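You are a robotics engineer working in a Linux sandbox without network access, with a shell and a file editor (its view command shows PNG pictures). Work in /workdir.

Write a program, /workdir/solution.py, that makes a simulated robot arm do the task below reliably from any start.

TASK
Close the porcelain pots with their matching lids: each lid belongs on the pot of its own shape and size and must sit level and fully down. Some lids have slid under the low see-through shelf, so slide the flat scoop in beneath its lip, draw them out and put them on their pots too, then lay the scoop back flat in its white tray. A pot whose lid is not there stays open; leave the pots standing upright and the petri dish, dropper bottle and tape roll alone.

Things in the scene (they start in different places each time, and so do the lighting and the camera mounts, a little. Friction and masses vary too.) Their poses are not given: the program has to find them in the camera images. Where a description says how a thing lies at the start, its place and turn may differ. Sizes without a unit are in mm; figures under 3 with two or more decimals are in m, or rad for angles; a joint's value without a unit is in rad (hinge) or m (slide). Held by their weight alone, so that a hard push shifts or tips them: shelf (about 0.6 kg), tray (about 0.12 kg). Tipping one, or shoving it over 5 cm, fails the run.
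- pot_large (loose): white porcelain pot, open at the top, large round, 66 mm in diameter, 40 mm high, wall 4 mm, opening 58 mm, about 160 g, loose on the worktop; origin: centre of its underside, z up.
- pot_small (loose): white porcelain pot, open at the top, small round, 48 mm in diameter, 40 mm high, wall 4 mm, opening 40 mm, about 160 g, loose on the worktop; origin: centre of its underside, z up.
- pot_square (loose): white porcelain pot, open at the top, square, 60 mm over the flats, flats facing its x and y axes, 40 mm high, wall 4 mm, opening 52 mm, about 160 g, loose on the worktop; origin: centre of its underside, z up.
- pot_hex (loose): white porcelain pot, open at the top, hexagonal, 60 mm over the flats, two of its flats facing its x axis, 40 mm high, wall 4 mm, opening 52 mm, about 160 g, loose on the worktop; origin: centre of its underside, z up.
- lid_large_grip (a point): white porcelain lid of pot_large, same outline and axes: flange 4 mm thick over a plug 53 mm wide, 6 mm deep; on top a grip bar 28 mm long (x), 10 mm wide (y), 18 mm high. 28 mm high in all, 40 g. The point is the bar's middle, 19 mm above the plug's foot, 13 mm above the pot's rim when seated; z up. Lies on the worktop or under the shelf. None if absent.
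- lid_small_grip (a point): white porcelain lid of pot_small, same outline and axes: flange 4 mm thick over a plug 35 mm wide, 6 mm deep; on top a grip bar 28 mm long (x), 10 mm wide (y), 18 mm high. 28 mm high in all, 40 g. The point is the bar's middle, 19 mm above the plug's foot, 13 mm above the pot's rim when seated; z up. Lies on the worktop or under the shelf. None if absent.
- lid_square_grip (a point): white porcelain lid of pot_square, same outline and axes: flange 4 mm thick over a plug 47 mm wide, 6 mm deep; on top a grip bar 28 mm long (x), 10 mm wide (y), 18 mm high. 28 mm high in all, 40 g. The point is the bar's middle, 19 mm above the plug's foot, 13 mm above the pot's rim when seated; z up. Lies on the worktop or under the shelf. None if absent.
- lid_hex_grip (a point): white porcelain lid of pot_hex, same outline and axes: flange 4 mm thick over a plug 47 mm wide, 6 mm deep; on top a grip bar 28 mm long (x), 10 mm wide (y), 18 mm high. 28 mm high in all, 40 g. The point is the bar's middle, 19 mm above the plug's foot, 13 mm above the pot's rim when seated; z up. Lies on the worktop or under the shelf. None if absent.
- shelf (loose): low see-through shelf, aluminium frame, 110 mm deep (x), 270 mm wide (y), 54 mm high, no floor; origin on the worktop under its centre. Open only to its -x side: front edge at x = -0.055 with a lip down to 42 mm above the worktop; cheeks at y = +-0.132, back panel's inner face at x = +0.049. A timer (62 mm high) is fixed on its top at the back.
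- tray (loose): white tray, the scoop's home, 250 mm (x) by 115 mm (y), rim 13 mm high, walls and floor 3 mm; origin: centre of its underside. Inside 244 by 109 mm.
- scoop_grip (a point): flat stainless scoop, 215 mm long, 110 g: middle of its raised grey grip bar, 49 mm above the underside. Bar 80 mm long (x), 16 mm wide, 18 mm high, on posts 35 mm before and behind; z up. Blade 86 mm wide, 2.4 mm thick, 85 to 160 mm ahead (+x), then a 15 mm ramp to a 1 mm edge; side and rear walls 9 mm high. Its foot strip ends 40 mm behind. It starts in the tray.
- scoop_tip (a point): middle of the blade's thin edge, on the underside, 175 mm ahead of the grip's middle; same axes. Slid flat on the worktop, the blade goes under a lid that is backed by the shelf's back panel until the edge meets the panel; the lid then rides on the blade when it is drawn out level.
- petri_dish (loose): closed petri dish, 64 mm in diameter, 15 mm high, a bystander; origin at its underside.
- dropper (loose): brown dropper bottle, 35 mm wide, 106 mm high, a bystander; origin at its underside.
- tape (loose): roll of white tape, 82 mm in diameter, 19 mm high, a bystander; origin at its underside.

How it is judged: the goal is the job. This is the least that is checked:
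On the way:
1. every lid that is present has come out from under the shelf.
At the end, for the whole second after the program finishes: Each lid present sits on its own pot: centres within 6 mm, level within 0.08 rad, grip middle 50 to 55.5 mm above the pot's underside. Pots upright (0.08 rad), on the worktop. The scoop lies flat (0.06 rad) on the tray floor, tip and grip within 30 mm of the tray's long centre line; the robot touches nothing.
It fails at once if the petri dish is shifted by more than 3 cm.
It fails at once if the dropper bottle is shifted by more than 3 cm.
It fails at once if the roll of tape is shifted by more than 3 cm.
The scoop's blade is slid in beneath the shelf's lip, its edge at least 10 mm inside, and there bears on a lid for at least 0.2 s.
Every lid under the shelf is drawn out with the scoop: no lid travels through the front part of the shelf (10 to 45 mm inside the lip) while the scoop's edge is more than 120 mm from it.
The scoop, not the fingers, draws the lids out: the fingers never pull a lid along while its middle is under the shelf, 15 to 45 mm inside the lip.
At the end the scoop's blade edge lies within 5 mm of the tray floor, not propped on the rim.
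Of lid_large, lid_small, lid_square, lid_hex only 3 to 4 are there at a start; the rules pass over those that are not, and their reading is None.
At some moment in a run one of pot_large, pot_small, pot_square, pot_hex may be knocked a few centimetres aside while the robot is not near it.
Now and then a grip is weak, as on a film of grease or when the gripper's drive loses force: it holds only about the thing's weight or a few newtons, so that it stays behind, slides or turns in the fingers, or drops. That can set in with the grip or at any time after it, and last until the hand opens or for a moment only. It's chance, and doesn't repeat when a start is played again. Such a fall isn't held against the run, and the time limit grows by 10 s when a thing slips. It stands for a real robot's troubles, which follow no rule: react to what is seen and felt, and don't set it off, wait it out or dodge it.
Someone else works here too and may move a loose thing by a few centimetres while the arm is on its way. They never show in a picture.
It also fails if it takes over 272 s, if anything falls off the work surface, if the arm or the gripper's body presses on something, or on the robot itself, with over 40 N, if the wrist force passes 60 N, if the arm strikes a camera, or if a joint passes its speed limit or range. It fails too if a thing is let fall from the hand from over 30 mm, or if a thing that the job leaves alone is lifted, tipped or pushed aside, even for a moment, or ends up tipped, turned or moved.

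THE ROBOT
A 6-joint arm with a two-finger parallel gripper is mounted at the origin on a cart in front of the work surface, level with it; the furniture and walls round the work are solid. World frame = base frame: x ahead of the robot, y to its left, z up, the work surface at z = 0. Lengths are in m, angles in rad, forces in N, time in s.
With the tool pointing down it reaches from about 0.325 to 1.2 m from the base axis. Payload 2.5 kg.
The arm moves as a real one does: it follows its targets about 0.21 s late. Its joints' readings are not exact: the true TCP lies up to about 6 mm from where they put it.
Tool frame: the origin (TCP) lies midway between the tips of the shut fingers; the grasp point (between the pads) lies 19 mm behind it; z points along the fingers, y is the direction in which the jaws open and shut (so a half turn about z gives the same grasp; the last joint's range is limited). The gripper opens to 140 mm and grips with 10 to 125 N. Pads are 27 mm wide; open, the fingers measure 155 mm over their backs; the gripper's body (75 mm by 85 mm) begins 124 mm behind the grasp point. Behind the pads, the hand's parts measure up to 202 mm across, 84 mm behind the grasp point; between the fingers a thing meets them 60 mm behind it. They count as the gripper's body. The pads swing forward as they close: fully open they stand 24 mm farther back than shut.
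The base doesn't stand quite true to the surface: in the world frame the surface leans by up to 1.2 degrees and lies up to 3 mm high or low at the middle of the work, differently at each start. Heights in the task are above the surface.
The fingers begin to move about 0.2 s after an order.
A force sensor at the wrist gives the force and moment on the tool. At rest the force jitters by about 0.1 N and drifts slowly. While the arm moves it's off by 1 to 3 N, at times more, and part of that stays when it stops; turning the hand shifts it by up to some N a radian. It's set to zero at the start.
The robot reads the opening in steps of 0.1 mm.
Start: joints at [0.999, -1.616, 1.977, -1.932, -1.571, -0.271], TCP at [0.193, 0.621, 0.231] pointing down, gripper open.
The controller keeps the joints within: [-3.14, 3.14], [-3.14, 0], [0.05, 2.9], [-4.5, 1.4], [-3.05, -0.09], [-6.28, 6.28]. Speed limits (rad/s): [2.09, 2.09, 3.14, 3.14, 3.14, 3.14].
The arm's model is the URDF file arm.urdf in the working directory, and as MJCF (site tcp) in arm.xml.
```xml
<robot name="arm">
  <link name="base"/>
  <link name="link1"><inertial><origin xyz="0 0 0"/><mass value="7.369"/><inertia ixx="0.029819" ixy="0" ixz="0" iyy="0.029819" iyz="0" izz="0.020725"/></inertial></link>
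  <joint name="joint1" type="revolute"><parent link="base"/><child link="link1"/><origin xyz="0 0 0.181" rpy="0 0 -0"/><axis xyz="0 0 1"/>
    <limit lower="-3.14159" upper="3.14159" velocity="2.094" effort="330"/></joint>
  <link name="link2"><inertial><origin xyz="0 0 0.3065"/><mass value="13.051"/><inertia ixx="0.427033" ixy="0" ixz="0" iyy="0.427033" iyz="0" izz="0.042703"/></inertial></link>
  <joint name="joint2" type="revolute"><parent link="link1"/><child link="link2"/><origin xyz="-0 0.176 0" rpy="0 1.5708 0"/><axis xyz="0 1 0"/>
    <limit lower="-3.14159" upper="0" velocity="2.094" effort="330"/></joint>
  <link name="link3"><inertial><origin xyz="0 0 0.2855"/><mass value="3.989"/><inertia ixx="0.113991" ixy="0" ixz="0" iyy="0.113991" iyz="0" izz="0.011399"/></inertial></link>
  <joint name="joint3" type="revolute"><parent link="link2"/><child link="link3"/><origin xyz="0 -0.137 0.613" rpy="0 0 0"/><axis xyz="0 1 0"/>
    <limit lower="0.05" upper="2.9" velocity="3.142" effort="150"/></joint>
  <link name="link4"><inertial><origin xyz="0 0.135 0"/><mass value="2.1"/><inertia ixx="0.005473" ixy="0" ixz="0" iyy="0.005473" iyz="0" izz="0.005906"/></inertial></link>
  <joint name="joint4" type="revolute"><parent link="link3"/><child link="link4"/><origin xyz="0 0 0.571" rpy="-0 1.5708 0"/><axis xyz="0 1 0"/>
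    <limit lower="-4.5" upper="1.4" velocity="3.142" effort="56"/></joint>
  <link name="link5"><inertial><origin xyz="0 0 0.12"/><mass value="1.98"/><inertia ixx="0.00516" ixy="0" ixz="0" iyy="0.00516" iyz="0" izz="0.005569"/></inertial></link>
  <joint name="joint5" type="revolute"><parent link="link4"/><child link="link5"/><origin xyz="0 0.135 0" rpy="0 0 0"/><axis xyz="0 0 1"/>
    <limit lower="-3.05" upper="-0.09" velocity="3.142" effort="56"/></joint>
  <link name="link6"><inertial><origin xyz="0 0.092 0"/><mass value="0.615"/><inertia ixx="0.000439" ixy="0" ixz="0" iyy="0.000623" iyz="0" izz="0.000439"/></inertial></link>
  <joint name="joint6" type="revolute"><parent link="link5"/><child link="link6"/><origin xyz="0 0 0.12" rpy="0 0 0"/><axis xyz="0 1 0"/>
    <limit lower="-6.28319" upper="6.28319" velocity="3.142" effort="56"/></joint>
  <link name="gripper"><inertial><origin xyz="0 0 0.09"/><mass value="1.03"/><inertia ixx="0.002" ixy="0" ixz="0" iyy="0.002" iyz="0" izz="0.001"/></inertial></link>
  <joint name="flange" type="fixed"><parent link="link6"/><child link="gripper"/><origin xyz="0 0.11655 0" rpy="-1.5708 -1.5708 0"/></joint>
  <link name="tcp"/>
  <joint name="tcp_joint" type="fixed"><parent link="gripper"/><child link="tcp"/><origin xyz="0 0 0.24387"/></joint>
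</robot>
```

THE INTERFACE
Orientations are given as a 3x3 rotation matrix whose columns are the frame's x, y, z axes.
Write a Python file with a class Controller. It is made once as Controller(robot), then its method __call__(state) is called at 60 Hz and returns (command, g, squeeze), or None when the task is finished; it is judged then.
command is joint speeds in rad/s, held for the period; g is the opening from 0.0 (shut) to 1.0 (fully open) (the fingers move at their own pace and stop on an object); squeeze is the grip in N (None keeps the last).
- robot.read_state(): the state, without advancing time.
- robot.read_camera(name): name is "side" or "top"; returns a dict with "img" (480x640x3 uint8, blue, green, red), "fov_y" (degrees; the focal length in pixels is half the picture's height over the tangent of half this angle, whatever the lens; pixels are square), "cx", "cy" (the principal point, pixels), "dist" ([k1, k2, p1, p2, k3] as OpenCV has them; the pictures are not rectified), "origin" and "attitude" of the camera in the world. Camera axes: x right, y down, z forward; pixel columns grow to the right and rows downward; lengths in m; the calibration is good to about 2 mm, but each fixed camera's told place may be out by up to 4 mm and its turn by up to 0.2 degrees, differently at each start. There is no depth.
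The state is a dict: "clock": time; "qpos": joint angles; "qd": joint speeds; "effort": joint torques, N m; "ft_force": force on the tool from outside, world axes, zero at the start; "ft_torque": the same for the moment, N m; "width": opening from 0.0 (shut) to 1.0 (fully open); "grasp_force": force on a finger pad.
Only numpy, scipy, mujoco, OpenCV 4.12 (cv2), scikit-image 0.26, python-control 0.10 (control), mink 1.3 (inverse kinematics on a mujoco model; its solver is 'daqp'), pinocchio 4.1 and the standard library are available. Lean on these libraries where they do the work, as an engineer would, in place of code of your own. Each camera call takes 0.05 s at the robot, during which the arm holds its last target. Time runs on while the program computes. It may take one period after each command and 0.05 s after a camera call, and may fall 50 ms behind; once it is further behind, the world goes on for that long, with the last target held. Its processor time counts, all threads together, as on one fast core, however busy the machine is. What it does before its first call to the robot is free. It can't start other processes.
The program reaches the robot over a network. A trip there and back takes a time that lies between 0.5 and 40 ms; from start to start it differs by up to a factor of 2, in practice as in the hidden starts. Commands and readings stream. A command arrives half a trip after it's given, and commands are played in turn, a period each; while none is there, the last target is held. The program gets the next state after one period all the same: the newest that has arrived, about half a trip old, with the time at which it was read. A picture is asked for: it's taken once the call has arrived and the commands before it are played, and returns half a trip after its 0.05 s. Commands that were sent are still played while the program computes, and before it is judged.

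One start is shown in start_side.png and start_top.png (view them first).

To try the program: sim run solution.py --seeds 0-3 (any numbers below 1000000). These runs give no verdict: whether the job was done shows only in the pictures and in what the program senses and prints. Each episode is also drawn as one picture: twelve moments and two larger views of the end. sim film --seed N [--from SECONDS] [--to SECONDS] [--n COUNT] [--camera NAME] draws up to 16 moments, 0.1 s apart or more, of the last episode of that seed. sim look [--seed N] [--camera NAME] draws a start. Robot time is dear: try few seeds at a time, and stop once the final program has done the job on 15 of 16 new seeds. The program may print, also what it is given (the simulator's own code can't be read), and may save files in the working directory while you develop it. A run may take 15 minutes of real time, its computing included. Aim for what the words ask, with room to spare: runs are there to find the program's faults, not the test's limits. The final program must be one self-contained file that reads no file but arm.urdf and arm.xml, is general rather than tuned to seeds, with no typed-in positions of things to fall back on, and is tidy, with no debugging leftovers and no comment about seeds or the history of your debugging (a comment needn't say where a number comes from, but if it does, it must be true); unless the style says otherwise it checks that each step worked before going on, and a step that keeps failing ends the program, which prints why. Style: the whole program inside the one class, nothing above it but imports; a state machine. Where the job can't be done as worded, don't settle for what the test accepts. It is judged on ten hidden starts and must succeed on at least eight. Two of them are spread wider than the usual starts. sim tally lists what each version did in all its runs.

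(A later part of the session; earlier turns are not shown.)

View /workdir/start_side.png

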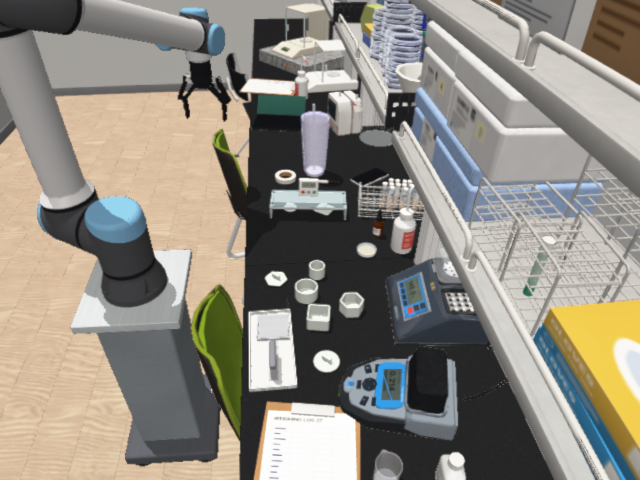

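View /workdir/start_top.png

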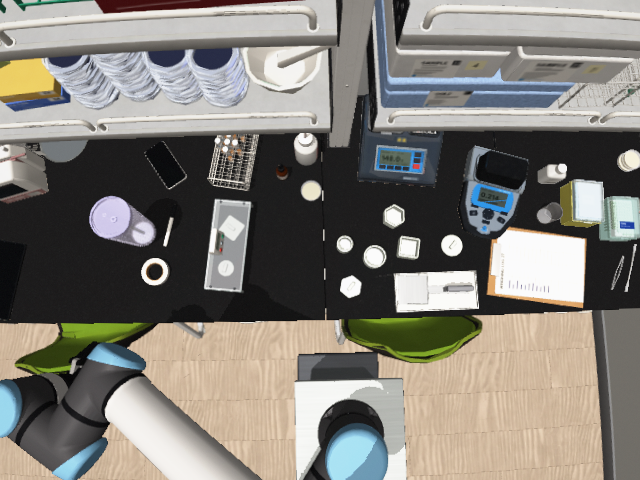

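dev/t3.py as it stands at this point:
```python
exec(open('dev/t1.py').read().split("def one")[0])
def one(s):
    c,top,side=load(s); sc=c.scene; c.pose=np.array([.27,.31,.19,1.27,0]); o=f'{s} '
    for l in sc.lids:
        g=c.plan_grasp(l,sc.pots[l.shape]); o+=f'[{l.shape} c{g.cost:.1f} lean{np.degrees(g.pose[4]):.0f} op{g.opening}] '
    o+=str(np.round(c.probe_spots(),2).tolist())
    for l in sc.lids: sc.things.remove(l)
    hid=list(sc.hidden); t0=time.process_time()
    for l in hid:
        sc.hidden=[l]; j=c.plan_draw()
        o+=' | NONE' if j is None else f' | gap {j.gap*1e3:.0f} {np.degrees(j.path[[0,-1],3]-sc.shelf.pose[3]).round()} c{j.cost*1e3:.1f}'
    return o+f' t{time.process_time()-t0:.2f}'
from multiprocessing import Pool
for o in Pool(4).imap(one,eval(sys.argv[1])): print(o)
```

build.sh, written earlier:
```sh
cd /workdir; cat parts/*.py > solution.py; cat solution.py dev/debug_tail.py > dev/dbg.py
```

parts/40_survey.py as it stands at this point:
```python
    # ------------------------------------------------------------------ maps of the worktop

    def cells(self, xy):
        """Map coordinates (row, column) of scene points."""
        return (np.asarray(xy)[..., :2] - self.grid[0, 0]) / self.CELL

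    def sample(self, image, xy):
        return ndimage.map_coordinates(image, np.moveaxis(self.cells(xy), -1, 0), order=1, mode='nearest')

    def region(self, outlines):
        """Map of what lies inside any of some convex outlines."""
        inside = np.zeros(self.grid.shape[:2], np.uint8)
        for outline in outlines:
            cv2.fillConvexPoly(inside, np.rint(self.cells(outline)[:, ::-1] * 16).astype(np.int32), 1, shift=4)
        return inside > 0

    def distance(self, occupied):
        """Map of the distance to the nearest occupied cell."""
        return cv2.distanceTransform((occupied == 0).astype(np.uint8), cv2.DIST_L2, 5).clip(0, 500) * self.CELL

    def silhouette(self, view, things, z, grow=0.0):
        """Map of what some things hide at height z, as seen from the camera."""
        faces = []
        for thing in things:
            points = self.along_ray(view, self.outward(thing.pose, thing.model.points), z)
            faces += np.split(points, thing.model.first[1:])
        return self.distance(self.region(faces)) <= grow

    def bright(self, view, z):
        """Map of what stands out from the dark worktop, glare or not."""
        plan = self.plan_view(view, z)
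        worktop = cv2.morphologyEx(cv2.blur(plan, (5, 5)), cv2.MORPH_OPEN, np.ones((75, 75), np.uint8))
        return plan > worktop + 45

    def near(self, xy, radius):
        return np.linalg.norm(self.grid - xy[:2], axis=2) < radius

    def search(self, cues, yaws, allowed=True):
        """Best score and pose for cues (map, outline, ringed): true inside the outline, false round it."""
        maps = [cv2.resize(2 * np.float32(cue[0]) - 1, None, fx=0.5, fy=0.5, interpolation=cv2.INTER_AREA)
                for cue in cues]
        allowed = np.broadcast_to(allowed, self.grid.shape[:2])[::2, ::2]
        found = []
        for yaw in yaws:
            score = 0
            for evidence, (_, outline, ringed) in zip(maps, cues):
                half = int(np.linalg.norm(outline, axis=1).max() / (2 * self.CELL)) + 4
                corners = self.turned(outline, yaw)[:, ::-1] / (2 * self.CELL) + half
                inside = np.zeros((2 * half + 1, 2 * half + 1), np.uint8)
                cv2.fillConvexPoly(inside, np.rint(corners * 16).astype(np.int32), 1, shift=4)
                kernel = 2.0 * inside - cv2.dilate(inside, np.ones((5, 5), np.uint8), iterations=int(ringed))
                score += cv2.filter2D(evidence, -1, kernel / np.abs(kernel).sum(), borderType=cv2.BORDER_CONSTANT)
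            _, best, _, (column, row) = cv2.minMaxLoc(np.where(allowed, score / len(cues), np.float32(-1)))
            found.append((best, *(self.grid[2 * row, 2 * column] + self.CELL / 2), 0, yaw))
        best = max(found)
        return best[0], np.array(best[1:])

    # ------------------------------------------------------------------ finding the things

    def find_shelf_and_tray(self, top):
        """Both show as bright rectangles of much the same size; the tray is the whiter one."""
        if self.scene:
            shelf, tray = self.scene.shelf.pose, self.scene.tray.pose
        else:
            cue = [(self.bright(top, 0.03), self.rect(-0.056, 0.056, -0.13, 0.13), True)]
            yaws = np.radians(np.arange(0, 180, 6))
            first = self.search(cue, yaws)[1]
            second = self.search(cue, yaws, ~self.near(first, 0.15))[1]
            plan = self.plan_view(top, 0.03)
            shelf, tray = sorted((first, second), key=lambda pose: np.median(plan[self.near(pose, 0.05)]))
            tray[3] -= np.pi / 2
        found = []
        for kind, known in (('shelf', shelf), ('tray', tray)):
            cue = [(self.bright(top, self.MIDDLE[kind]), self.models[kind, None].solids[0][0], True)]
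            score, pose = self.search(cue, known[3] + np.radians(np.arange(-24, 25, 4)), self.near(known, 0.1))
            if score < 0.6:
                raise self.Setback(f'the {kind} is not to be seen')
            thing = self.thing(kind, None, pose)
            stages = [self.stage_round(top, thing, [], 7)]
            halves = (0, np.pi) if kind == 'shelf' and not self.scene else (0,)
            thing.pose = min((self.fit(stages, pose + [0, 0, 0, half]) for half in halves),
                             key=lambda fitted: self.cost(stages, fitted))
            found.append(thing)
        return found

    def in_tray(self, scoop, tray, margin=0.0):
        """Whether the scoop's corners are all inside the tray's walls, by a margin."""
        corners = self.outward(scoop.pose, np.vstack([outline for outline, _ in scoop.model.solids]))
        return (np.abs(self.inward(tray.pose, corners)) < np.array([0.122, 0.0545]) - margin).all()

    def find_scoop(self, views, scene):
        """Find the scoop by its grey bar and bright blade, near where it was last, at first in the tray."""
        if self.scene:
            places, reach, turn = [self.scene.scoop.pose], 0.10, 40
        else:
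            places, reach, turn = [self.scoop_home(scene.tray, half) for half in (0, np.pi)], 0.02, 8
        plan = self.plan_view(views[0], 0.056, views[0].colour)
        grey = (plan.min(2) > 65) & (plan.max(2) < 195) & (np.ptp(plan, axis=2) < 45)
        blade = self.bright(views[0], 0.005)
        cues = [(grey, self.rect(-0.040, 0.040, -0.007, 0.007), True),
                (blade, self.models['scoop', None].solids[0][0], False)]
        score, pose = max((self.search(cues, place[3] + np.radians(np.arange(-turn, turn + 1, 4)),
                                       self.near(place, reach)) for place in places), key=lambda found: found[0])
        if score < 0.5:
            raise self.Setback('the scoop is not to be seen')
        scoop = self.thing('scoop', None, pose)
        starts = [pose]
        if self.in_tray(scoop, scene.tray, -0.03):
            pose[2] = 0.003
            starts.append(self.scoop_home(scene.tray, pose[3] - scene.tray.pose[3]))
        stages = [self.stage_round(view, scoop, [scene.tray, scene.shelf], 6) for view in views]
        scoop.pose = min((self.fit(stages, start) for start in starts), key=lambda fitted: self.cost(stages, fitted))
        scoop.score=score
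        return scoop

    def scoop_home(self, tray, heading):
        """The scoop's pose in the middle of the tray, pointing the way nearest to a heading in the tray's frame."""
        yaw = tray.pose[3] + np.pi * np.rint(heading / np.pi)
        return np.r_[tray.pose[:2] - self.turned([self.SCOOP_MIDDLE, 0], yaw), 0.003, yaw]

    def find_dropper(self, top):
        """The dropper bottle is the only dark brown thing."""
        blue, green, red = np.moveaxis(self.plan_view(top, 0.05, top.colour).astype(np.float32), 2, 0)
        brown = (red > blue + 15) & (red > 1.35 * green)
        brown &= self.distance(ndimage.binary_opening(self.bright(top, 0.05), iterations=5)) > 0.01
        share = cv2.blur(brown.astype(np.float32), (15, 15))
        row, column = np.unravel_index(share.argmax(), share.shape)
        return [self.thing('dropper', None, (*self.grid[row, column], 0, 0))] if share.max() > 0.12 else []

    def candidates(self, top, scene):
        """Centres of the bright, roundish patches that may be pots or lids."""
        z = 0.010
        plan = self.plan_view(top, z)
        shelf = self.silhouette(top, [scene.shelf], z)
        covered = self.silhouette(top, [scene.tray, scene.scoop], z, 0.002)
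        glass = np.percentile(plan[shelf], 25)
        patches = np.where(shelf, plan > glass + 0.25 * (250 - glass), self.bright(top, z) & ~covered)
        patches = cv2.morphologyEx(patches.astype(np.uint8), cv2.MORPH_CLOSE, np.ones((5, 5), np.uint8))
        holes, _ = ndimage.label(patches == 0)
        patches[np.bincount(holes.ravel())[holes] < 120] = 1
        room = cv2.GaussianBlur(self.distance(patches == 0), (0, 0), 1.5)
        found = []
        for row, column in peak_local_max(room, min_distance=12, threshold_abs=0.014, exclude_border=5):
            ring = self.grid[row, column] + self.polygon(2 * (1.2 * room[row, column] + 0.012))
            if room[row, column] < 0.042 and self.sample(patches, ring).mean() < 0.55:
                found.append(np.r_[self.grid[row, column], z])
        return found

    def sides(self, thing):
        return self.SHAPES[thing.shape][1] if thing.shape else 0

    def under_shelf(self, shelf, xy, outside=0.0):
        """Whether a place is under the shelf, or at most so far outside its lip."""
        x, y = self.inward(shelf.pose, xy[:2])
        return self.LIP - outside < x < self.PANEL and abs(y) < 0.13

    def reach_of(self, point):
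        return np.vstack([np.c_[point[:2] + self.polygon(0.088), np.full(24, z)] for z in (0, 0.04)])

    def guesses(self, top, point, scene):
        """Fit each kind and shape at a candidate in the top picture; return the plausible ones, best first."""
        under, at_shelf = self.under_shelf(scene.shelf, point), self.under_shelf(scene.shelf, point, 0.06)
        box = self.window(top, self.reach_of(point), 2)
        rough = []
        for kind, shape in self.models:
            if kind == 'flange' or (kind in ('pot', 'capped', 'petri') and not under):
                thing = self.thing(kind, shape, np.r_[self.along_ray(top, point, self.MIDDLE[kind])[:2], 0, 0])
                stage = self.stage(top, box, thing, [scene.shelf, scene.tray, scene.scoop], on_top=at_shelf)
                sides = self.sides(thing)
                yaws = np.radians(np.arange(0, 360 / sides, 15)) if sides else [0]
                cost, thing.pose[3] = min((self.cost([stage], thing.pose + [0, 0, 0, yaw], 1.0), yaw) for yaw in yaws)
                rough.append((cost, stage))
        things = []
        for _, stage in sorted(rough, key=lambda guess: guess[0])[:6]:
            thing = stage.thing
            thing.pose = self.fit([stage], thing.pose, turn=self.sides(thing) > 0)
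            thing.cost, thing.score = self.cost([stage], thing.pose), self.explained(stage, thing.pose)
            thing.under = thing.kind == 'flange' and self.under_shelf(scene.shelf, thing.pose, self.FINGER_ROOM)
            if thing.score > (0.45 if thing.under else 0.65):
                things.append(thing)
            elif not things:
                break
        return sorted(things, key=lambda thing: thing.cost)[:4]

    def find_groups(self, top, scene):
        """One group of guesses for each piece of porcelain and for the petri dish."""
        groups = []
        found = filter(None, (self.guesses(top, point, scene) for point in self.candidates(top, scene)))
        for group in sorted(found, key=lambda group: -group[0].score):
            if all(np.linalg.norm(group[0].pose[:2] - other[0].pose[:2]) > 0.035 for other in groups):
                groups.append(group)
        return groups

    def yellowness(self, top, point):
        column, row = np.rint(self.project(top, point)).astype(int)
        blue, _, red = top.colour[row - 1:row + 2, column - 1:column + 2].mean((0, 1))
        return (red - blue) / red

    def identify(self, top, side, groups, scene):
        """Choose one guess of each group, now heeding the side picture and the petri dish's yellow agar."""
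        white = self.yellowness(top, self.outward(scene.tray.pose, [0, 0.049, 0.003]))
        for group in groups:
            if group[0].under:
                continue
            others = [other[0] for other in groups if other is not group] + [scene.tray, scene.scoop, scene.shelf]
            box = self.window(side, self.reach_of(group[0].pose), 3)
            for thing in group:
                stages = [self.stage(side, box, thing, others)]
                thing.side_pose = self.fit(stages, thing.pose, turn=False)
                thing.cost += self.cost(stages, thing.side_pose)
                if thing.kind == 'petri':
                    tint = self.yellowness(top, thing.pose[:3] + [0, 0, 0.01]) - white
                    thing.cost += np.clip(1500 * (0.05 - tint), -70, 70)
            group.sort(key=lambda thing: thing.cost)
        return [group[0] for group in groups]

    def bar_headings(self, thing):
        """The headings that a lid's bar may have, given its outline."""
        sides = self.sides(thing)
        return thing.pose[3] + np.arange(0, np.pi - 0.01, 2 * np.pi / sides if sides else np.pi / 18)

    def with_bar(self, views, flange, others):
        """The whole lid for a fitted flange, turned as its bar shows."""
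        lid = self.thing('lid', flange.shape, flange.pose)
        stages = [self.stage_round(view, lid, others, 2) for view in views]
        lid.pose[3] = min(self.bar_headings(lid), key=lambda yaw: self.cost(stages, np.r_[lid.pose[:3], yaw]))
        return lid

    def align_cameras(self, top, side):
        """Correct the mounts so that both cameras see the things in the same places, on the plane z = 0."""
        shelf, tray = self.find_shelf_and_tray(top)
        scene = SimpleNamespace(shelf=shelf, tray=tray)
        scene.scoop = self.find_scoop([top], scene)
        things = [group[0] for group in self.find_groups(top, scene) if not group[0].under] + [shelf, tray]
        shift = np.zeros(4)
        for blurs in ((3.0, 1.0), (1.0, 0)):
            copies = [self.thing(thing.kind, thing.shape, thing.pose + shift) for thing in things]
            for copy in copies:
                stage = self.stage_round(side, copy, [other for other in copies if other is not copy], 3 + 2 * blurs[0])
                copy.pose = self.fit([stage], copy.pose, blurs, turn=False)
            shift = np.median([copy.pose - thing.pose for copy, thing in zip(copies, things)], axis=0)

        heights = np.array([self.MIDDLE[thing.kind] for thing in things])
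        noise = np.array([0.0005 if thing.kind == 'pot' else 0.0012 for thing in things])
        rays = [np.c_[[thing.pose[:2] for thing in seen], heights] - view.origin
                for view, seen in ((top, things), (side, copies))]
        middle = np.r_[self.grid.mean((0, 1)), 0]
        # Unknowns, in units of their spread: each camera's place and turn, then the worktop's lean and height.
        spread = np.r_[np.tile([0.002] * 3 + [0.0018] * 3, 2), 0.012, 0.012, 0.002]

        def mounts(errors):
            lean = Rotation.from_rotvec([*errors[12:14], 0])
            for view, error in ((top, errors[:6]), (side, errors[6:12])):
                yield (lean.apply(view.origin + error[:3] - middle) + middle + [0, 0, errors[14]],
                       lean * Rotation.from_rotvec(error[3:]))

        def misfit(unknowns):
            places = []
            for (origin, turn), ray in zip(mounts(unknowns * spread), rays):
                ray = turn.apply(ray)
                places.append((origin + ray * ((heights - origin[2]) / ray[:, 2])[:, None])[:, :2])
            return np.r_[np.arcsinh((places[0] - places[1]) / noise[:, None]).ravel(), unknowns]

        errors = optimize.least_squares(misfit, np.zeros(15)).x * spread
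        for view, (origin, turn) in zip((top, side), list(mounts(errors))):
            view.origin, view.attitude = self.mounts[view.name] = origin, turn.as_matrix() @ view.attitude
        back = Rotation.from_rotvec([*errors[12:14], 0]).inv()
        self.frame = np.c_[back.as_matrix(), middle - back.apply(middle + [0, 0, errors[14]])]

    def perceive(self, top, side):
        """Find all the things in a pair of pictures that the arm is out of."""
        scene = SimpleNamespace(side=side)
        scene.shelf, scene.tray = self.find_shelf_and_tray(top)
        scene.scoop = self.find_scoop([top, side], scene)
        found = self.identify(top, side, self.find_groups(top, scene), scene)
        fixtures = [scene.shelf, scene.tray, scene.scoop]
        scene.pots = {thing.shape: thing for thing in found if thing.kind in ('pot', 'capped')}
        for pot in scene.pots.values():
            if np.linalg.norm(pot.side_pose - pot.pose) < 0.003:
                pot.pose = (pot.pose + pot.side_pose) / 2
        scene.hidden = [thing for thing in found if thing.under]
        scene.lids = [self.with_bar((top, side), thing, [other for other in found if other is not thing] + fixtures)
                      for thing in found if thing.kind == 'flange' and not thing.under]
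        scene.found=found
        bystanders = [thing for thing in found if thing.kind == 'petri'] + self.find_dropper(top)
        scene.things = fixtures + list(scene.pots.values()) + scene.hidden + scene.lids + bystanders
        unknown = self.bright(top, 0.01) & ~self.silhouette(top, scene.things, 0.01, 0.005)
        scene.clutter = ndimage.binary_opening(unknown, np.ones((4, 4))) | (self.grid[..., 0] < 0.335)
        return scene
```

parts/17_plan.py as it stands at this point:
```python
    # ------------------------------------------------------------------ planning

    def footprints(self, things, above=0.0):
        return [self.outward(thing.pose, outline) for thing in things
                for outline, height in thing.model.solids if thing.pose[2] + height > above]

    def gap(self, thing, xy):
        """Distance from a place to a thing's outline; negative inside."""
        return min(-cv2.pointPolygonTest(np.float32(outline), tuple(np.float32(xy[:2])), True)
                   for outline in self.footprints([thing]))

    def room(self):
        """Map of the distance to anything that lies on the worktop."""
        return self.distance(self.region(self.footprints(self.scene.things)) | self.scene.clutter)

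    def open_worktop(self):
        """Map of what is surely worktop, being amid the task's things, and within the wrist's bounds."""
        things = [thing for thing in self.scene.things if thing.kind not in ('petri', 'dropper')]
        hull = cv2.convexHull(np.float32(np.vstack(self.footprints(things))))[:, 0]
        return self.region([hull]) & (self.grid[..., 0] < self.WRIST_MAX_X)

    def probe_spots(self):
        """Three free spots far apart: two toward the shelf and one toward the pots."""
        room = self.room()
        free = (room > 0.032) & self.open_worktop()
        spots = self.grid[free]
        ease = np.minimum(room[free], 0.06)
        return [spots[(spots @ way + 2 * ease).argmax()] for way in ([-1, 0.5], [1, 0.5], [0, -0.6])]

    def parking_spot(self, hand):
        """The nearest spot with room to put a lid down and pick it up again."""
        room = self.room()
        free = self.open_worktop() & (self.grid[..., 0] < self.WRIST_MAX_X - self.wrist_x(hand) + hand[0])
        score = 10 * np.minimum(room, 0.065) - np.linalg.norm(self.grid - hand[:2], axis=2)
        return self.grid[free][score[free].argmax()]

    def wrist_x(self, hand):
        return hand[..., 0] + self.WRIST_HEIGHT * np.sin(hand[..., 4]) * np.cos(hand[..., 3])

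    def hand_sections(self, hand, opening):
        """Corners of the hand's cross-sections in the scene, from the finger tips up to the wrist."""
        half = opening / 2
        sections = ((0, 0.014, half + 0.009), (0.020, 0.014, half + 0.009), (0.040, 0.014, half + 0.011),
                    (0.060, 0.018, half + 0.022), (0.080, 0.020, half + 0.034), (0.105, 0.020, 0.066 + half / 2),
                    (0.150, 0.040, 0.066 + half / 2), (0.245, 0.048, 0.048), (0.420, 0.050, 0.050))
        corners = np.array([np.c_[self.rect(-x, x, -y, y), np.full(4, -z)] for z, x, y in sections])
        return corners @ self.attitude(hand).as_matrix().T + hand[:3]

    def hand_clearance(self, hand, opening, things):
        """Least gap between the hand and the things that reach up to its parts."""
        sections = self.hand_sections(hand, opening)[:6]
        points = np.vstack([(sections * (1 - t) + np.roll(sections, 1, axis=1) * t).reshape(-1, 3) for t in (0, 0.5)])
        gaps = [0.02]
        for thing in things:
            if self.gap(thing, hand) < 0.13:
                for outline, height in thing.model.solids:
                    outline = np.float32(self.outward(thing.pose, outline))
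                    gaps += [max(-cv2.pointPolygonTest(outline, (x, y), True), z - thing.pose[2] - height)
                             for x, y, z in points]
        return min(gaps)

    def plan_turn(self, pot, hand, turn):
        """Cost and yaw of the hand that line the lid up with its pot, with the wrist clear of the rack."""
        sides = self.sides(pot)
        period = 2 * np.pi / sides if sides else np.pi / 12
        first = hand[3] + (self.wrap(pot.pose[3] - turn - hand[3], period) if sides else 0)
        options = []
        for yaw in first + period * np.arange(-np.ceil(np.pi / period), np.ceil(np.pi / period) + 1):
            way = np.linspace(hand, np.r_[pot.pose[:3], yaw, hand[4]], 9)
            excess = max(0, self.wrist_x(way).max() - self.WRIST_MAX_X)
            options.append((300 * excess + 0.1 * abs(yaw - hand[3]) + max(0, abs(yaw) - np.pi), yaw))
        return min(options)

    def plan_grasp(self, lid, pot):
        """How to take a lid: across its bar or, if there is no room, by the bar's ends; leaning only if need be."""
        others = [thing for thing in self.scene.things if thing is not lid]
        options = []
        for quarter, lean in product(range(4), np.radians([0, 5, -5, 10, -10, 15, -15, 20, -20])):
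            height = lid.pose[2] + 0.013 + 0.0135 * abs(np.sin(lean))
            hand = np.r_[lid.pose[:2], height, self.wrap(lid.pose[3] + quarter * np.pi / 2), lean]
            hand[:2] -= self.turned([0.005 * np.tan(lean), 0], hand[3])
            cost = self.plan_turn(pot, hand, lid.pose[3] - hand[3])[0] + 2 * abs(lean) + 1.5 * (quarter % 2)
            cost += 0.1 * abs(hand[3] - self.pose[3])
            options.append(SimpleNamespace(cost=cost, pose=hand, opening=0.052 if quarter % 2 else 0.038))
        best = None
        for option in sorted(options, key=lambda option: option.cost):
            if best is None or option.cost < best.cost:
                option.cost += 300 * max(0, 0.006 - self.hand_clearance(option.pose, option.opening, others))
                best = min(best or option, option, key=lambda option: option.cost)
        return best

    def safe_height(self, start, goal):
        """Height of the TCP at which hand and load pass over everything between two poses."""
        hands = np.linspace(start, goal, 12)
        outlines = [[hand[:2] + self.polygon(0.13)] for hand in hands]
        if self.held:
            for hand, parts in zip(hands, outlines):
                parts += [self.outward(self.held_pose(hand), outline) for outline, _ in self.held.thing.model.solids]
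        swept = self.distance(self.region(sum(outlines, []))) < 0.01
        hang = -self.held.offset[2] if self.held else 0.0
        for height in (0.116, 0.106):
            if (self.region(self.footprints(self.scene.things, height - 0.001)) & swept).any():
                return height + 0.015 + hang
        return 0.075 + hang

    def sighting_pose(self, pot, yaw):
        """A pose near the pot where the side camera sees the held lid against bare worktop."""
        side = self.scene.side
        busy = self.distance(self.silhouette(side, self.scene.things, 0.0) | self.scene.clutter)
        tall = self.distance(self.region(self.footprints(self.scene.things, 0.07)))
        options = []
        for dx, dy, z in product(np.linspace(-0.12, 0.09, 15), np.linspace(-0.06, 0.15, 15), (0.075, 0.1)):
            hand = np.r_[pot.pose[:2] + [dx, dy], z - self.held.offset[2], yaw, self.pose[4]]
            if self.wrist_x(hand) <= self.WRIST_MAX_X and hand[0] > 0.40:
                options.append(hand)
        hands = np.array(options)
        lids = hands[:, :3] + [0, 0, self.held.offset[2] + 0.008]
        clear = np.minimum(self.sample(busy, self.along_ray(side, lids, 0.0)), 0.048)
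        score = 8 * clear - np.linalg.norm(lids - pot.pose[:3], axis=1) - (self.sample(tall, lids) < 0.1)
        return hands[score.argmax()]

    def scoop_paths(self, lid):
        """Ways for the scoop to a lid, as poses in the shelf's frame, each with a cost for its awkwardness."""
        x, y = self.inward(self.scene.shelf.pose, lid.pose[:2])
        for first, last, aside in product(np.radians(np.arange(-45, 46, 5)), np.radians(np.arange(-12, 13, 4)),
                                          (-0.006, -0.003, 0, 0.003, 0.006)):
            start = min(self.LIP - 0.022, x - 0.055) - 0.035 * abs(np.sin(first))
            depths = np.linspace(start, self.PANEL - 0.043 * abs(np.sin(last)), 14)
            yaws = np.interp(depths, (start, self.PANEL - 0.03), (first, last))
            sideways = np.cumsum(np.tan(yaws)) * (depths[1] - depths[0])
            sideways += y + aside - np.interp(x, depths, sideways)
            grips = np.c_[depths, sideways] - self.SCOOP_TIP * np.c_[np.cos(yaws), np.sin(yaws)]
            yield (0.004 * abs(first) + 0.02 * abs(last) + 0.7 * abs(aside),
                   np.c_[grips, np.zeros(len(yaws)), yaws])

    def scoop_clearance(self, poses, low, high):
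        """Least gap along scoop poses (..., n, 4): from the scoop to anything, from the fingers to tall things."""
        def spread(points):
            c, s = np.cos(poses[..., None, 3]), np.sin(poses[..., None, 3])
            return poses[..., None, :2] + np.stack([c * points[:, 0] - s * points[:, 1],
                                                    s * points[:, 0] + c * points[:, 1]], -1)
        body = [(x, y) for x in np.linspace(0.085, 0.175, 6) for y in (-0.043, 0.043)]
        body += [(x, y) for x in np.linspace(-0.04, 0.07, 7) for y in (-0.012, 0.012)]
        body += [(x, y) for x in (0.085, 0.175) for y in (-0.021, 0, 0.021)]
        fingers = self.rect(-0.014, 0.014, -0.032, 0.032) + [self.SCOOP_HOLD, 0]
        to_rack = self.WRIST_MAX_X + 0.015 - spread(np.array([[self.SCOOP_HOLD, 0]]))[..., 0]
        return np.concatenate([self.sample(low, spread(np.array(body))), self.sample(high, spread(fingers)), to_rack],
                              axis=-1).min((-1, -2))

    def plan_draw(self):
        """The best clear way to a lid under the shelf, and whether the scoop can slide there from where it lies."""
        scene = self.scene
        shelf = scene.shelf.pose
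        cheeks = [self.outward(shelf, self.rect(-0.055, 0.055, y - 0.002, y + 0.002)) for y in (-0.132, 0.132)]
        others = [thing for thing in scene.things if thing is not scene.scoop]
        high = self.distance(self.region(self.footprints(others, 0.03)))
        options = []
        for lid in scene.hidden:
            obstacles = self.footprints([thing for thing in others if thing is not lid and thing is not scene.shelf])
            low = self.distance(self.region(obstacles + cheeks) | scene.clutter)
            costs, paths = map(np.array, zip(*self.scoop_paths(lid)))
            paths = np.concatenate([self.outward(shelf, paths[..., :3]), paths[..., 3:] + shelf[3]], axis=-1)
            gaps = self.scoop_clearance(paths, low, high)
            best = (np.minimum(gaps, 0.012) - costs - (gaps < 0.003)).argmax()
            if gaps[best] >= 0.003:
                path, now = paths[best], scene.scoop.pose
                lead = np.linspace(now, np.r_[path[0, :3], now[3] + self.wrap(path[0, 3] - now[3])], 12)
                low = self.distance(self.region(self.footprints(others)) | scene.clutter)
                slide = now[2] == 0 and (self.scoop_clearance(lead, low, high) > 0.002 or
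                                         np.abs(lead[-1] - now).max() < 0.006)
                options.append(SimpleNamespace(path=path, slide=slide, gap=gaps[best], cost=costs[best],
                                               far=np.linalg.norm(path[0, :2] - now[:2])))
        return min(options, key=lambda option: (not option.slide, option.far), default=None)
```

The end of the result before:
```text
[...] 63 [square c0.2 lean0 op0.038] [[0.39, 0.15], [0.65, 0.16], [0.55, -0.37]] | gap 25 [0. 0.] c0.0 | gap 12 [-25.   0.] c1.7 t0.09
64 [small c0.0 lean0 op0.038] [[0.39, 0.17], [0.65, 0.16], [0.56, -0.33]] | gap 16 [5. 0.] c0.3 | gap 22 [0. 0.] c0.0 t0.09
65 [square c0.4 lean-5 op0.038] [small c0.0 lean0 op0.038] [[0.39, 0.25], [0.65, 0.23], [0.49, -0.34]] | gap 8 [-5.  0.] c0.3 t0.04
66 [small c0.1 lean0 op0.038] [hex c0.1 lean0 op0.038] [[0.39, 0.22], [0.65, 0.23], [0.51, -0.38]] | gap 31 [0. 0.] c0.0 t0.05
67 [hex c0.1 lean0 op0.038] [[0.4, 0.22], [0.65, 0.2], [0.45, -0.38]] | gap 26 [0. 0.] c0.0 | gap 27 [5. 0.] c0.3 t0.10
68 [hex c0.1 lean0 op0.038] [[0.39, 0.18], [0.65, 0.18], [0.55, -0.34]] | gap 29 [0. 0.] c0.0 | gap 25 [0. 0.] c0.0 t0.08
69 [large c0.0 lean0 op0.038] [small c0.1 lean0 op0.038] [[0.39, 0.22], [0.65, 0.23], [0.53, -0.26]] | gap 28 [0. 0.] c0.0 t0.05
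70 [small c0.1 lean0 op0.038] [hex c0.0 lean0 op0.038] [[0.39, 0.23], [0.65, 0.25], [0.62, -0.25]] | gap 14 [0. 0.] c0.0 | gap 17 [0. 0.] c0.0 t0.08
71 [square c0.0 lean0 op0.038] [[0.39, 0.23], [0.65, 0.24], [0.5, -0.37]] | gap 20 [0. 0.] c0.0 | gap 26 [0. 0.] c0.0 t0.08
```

```bash
cd /workdir; cat > dev/t4.py <<'E'
exec(open('dev/t1.py').read().split("def one")[0])
def one(s):
    c,top,side=load(s); sc=c.scene; c.pose=np.array([.27,.31,.19,1.27,0])
    im=c.plan_view(top,0.01,top.colour).copy(); im[sc.clutter]=(255,0,255); K=1.7; im=cv2.resize(im,None,fx=K,fy=K)
    P=lambda o,col: cv2.polylines(im,[((c.cells(o)[:,::-1]+.5)*K).astype(np.int32)],True,col)
    for o in c.footprints(sc.things): P(o,(0,255,0))
    for l in sc.lids: sc.things.remove(l)
    for l in list(sc.hidden):
        sc.hidden=[l]; j=c.plan_draw()
        if j:
            for p in j.path[[0,6,-1]]:
                for o,_ in sc.scoop.model.solids[:2]: P(c.outward(p,o),(0,0,255))
    cv2.putText(im,str(s),(5,420),0,0.7,(0,255,255),2)
    return im
from multiprocessing import Pool
r=Pool(4).map(one,eval(sys.argv[1]))
cv2.imwrite('dev/a.png',np.vstack([np.hstack(r[i:i+2]) for i in range(0,len(r),2)]))
E
OMP_NUM_THREADS=1 python dev/t4.py "[1,5,3,13,15,35,38,31]"
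```

View /workdir/dev/a.png

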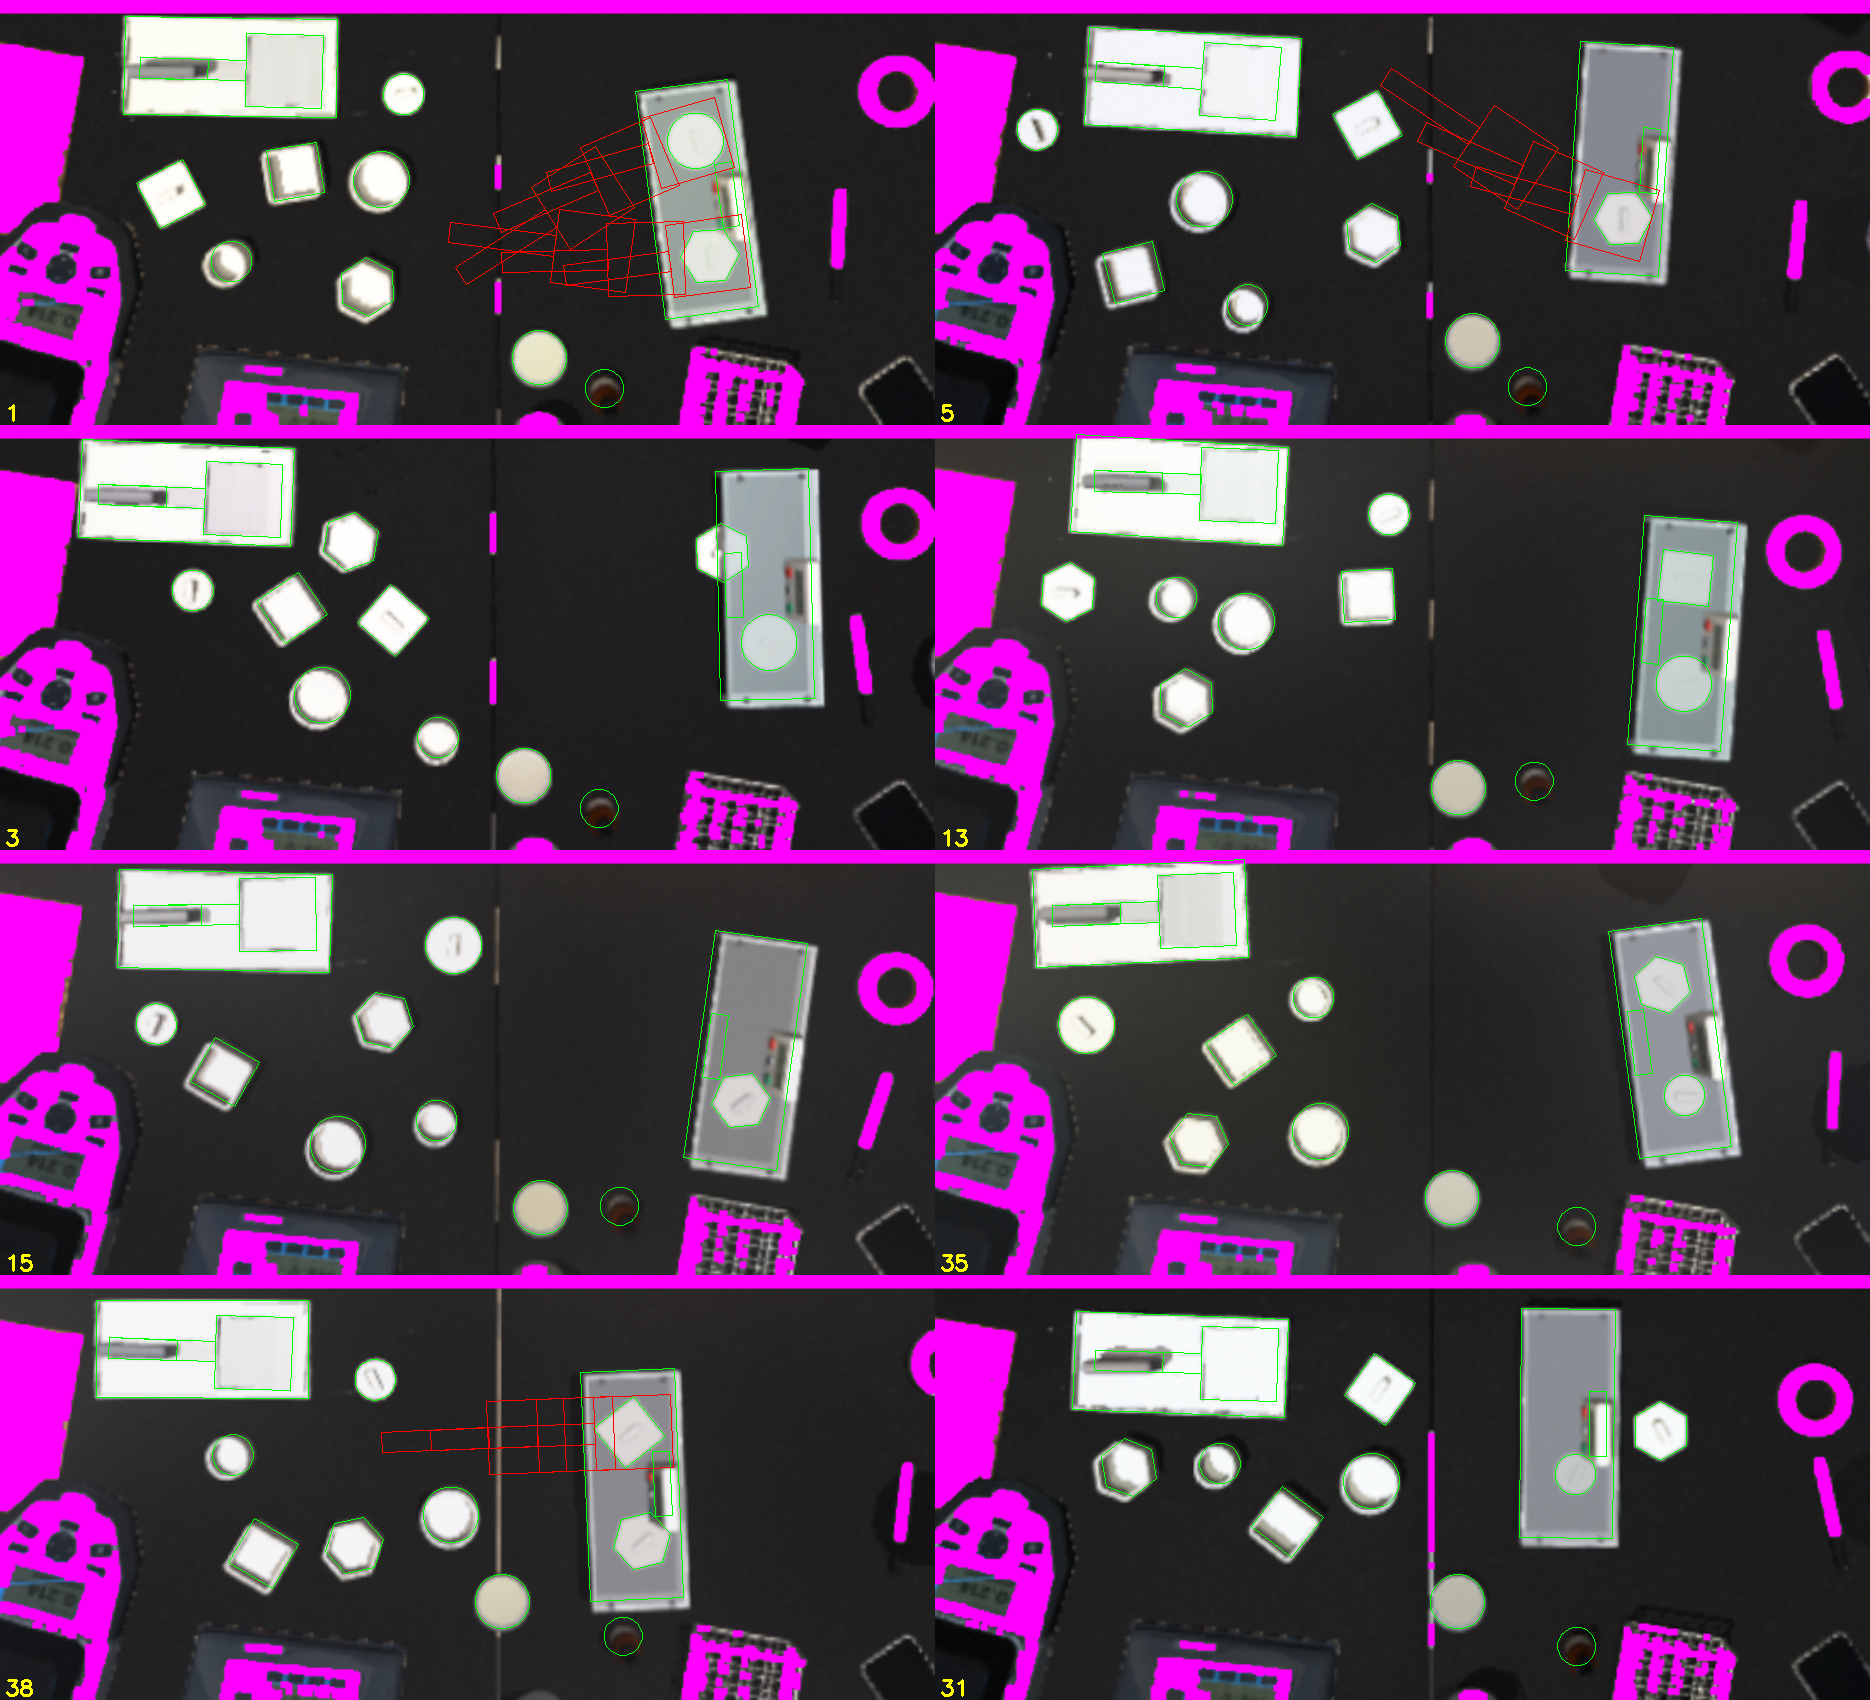

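```bash
cd /workdir; python - <<'E'
s=open('parts/40_survey.py').read()
s=s.replace("np.ones((4, 4))) | (self.grid","np.ones((5, 5))) | (self.grid")
s=s.replace('''        """Both show as bright rectangles of much the same size; the tray is the whiter one."""''','''        """Both are bright rectangles: the tray is whiter, and the timer's red button marks the shelf's back."""''')
s=s.replace('''            tray[3] -= np.pi / 2
''','''            tray[3] -= np.pi / 2
            _, green, red = np.moveaxis(self.plan_view(top, 0.06, top.colour).astype(np.float32), 2, 0)
            plate = self.region([self.outward(shelf, self.rect(-0.05, 0.05, -0.06, 0.06))])
            if self.inward(shelf, self.grid[plate][(red - green)[plate].argmax()])[0] < 0:
                shelf[3] += np.pi
''')
s=s.replace('''            stages = [self.stage_round(top, thing, [], 7)]
            halves = (0, np.pi) if kind == 'shelf' and not self.scene else (0,)
            thing.pose = min((self.fit(stages, pose + [0, 0, 0, half]) for half in halves),
                             key=lambda fitted: self.cost(stages, fitted))
''','''            thing.pose = self.fit([self.stage_round(top, thing, [], 7)], pose)
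''')
open('parts/40_survey.py','w').write(s)
s=open('parts/17_plan.py').read()
a=s.index("        for first, last, aside in product"); b=s.index("    def scoop_clearance")
s=s[:a]+'''        costs, paths = [], []
        for first, last, knee in product(np.radians(np.arange(-45, 46, 5)), np.radians(np.arange(-12, 13, 4)),
                                         (None, -0.04, -0.01, 0.015)):
            start = min(self.LIP - 0.022, x - 0.055) - 0.035 * abs(np.sin(first))
            depths = np.linspace(start, self.PANEL - 0.043 * abs(np.sin(last)), 16)
            yaws = np.interp(depths, (knee, depths[-1]) if knee else (start, -0.01), (first, last))
            depths = np.minimum(depths, self.PANEL - 0.043 * np.abs(np.sin(yaws)))
            sideways = np.cumsum(np.tan(yaws) * np.gradient(depths))
            sideways += y - np.interp(x, depths, sideways)
            grips = np.c_[depths, sideways] - self.SCOOP_TIP * np.c_[np.cos(yaws), np.sin(yaws)]
            for aside in (-0.006, -0.003, 0, 0.003, 0.006):
                costs.append(0.004 * abs(first) + 0.025 * np.abs(yaws[depths > -0.02]).mean() + 0.7 * abs(aside))
                paths.append(np.c_[grips + [0, aside], np.zeros(len(yaws)), yaws])
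        return np.array(costs), np.array(paths)

'''+s[b:]
s=s.replace("costs, paths = map(np.array, zip(*self.scoop_paths(lid)))","costs, paths = self.scoop_paths(lid)")
open('parts/17_plan.py','w').write(s)
E
sh dev/build.sh; OMP_NUM_THREADS=1 python dev/t3.py "range(72)" | sed 's/\[\[.*\]\]//; s/\[[a-z]* c0[^]]*\] //g' | grep -v '^[0-9]* *\( | gap [0-9]* \[0. 0.\] c0.0\)* t'; sim run dev/dbg.py --seeds 0
```

```text
4  | gap 17 [0. 0.] c0.0 | gap 13 [20.  0.] c1.5 t0.31
5  | gap 16 [-10.   0.] c0.7 t0.15
6  | gap 24 [0. 0.] c0.0 | gap 14 [10.  0.] c0.7 t0.28
7  | gap 16 [0. 0.] c0.0 | gap 18 [-30.   0.] c2.2 t0.30
11  | gap 18 [-10.   4.] c1.9 t0.15
12  | gap 20 [0. 0.] c0.0 | gap 12 [-25. -12.] c7.0 t0.31
16  | gap 17 [0. 0.] c0.0 | gap 22 [-5.  0.] c0.4 t0.31
26  | gap 12 [-30.   0.] c2.2 | gap 14 [-15.   4.] c2.9 t0.30
29  | gap 15 [-5.  0.] c0.4 t0.18
30  | gap 15 [0. 0.] c0.0 | gap 12 [-5.  4.] c3.3 t0.30
31  | gap 13 [-20.  -4.] c5.7 t0.14
37  | gap 21 [0. 0.] c0.0 | gap 13 [-30.   8.] c5.6 t0.32
38  | gap 23 [0. 0.] c0.0 | gap 8 [-35.  -4.] c13.6 t0.27
41  | gap 23 [0. 0.] c0.0 | gap 16 [-5.  0.] c0.4 t0.32
45  | gap 17 [0. 0.] c0.0 | gap 17 [-5.  0.] c1.2 t0.22
47  | gap 19 [0. 0.] c0.0 | gap 12 [-30.   0.] c13.5 t0.23
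51  | gap 10 [ 15. -12.] c3.6 t0.14
61  | gap 12 [-15.   4.] c2.9 | gap 11 [-10.   4.] c4.9 t0.30
62  | gap 13 [-10.   0.] c0.7 | gap 32 [0. 0.] c0.0 t0.30
63  | gap 25 [0. 0.] c0.0 | gap 12 [-30.   0.] c2.2 t0.29
64  | gap 17 [5. 0.] c0.4 | gap 22 [0. 0.] c0.0 t0.31
67  | gap 26 [0. 0.] c0.0 | gap 25 [5. 0.] c0.4 t0.32
seed 0: ran (105.72 s, 10.29 s of it while the program computed)
  peaks (forces smoothed over 0.04 s; joint_speed as a share of its limit): {'wrist_N': 18.65, 'joint_speed': 0.79}; upsets: ['pot_large knocked at 51.1 s']
  printed:
    [   1.1 s] closed [], loose ['hex', 'large'], under the shelf 2, scoop in its tray
    [   4.3 s] ncc shelf 1.00 max 1.00 at [0 0] vis 0.92
    [  10.1 s] ncc shelf 1.00 max 1.00 at [0 0] vis 0.85
    [  15.2 s] ncc pot 1.00 max 1.00 at [0 0] vis 0.53
    [  15.2 s] ncc lid 0.97 max 0.97 at [0 0] vis 1.00
    [  21.1 s] closed [], loose ['hex', 'large'], under the shelf 2, scoop in its tray
    [  24.2 s] ncc lid 0.96 max 0.96 at [0 0] vis 1.00
    [  29.8 s] sight hex 0.64 off [ -2.7  -3.1 -14.2] yaw 3.06 lean 0.09 [182, 248, 143, 264] doubt 6.0
    [  29.8 s] ncc pot 1.00 max 1.00 at [0 0] vis 0.99
    [  31.2 s] ncc pot 0.96 max 0.96 at [0 0] vis 0.60
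    [  34.1 s] the hex lid rests +0.3 mm from fully down [-0.0082  0.0048] [-1.2  0.3  7.5]
    [  36.5 s] closed [], loose ['large'], under the shelf 2, scoop in its tray
    [  39.9 s] ncc lid 0.96 max 0.96 at [0 0] vis 0.91
    [  45.2 s] sight large 0.63 off [  0.1  -1.1 -14.2] yaw 2.79 lean 0.09 [366, 242, 400, 485] doubt 2.0
    [  45.2 s] ncc pot 0.97 max 0.97 at [0 0] vis 0.98
    [  46.5 s] ncc pot 0.95 max 0.95 at [0 0] vis 0.55
    [  49.5 s] the large lid rests +0.1 mm from fully down [ 0.0015 -0.0094] [-1.2  0.9  7.2]
    [  52.2 s] closed [], loose [], under the shelf 2, scoop in its tray
    [  56.0 s] ncc scoop 0.68 max 0.69 at [-1  0] vis 0.60
    [  60.0 s] setback: the fingers stopped 13.7 mm apart, not flat on the scoop's bar
    [  62.7 s] closed [], loose [], under the shelf 2, scoop in its tray
    [  66.1 s] ncc scoop 0.68 max 0.69 at [-1  0] vis 0.59
    [  70.1 s] setback: the fingers stopped 13.7 mm apart, not flat on the scoop's bar
    [  72.7 s] closed [], loose [], under the shelf 2, scoop in its tray
    [  76.3 s] ncc scoop 0.72 max 0.72 at [0 0] vis 0.59
    [  80.3 s] setback: the fingers stopped 13.7 mm apart, not flat on the scoop's bar
    [  82.9 s] closed [], loose [], under the shelf 2, scoop out of its tray
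    [  86.4 s] ncc scoop 0.78 max 0.78 at [0 0] vis 0.60
    [  90.4 s] setback: the fingers stopped 13.7 mm apart, not flat on the scoop's bar
    [  93.0 s] closed [], loose [], under the shelf 2, scoop out of its tray
    [  96.5 s] ncc scoop 0.78 max 0.78 at [0 0] vis 0.61
    [ 100.5 s] setback: the fingers stopped 13.7 mm apart, not flat on the scoop's bar
    [ 103.1 s] closed [], loose [], under the shelf 2, scoop out of its tray
    [ 103.1 s] giving up: bringing the scoop to the shelf (2 to go) failed 5 times (last trouble: the fingers stopped 13.7 mm apart, not flat on the scoop's bar)
seed 0 drawn, picture: /workdir/pics/film_77_0.png
1 run
```

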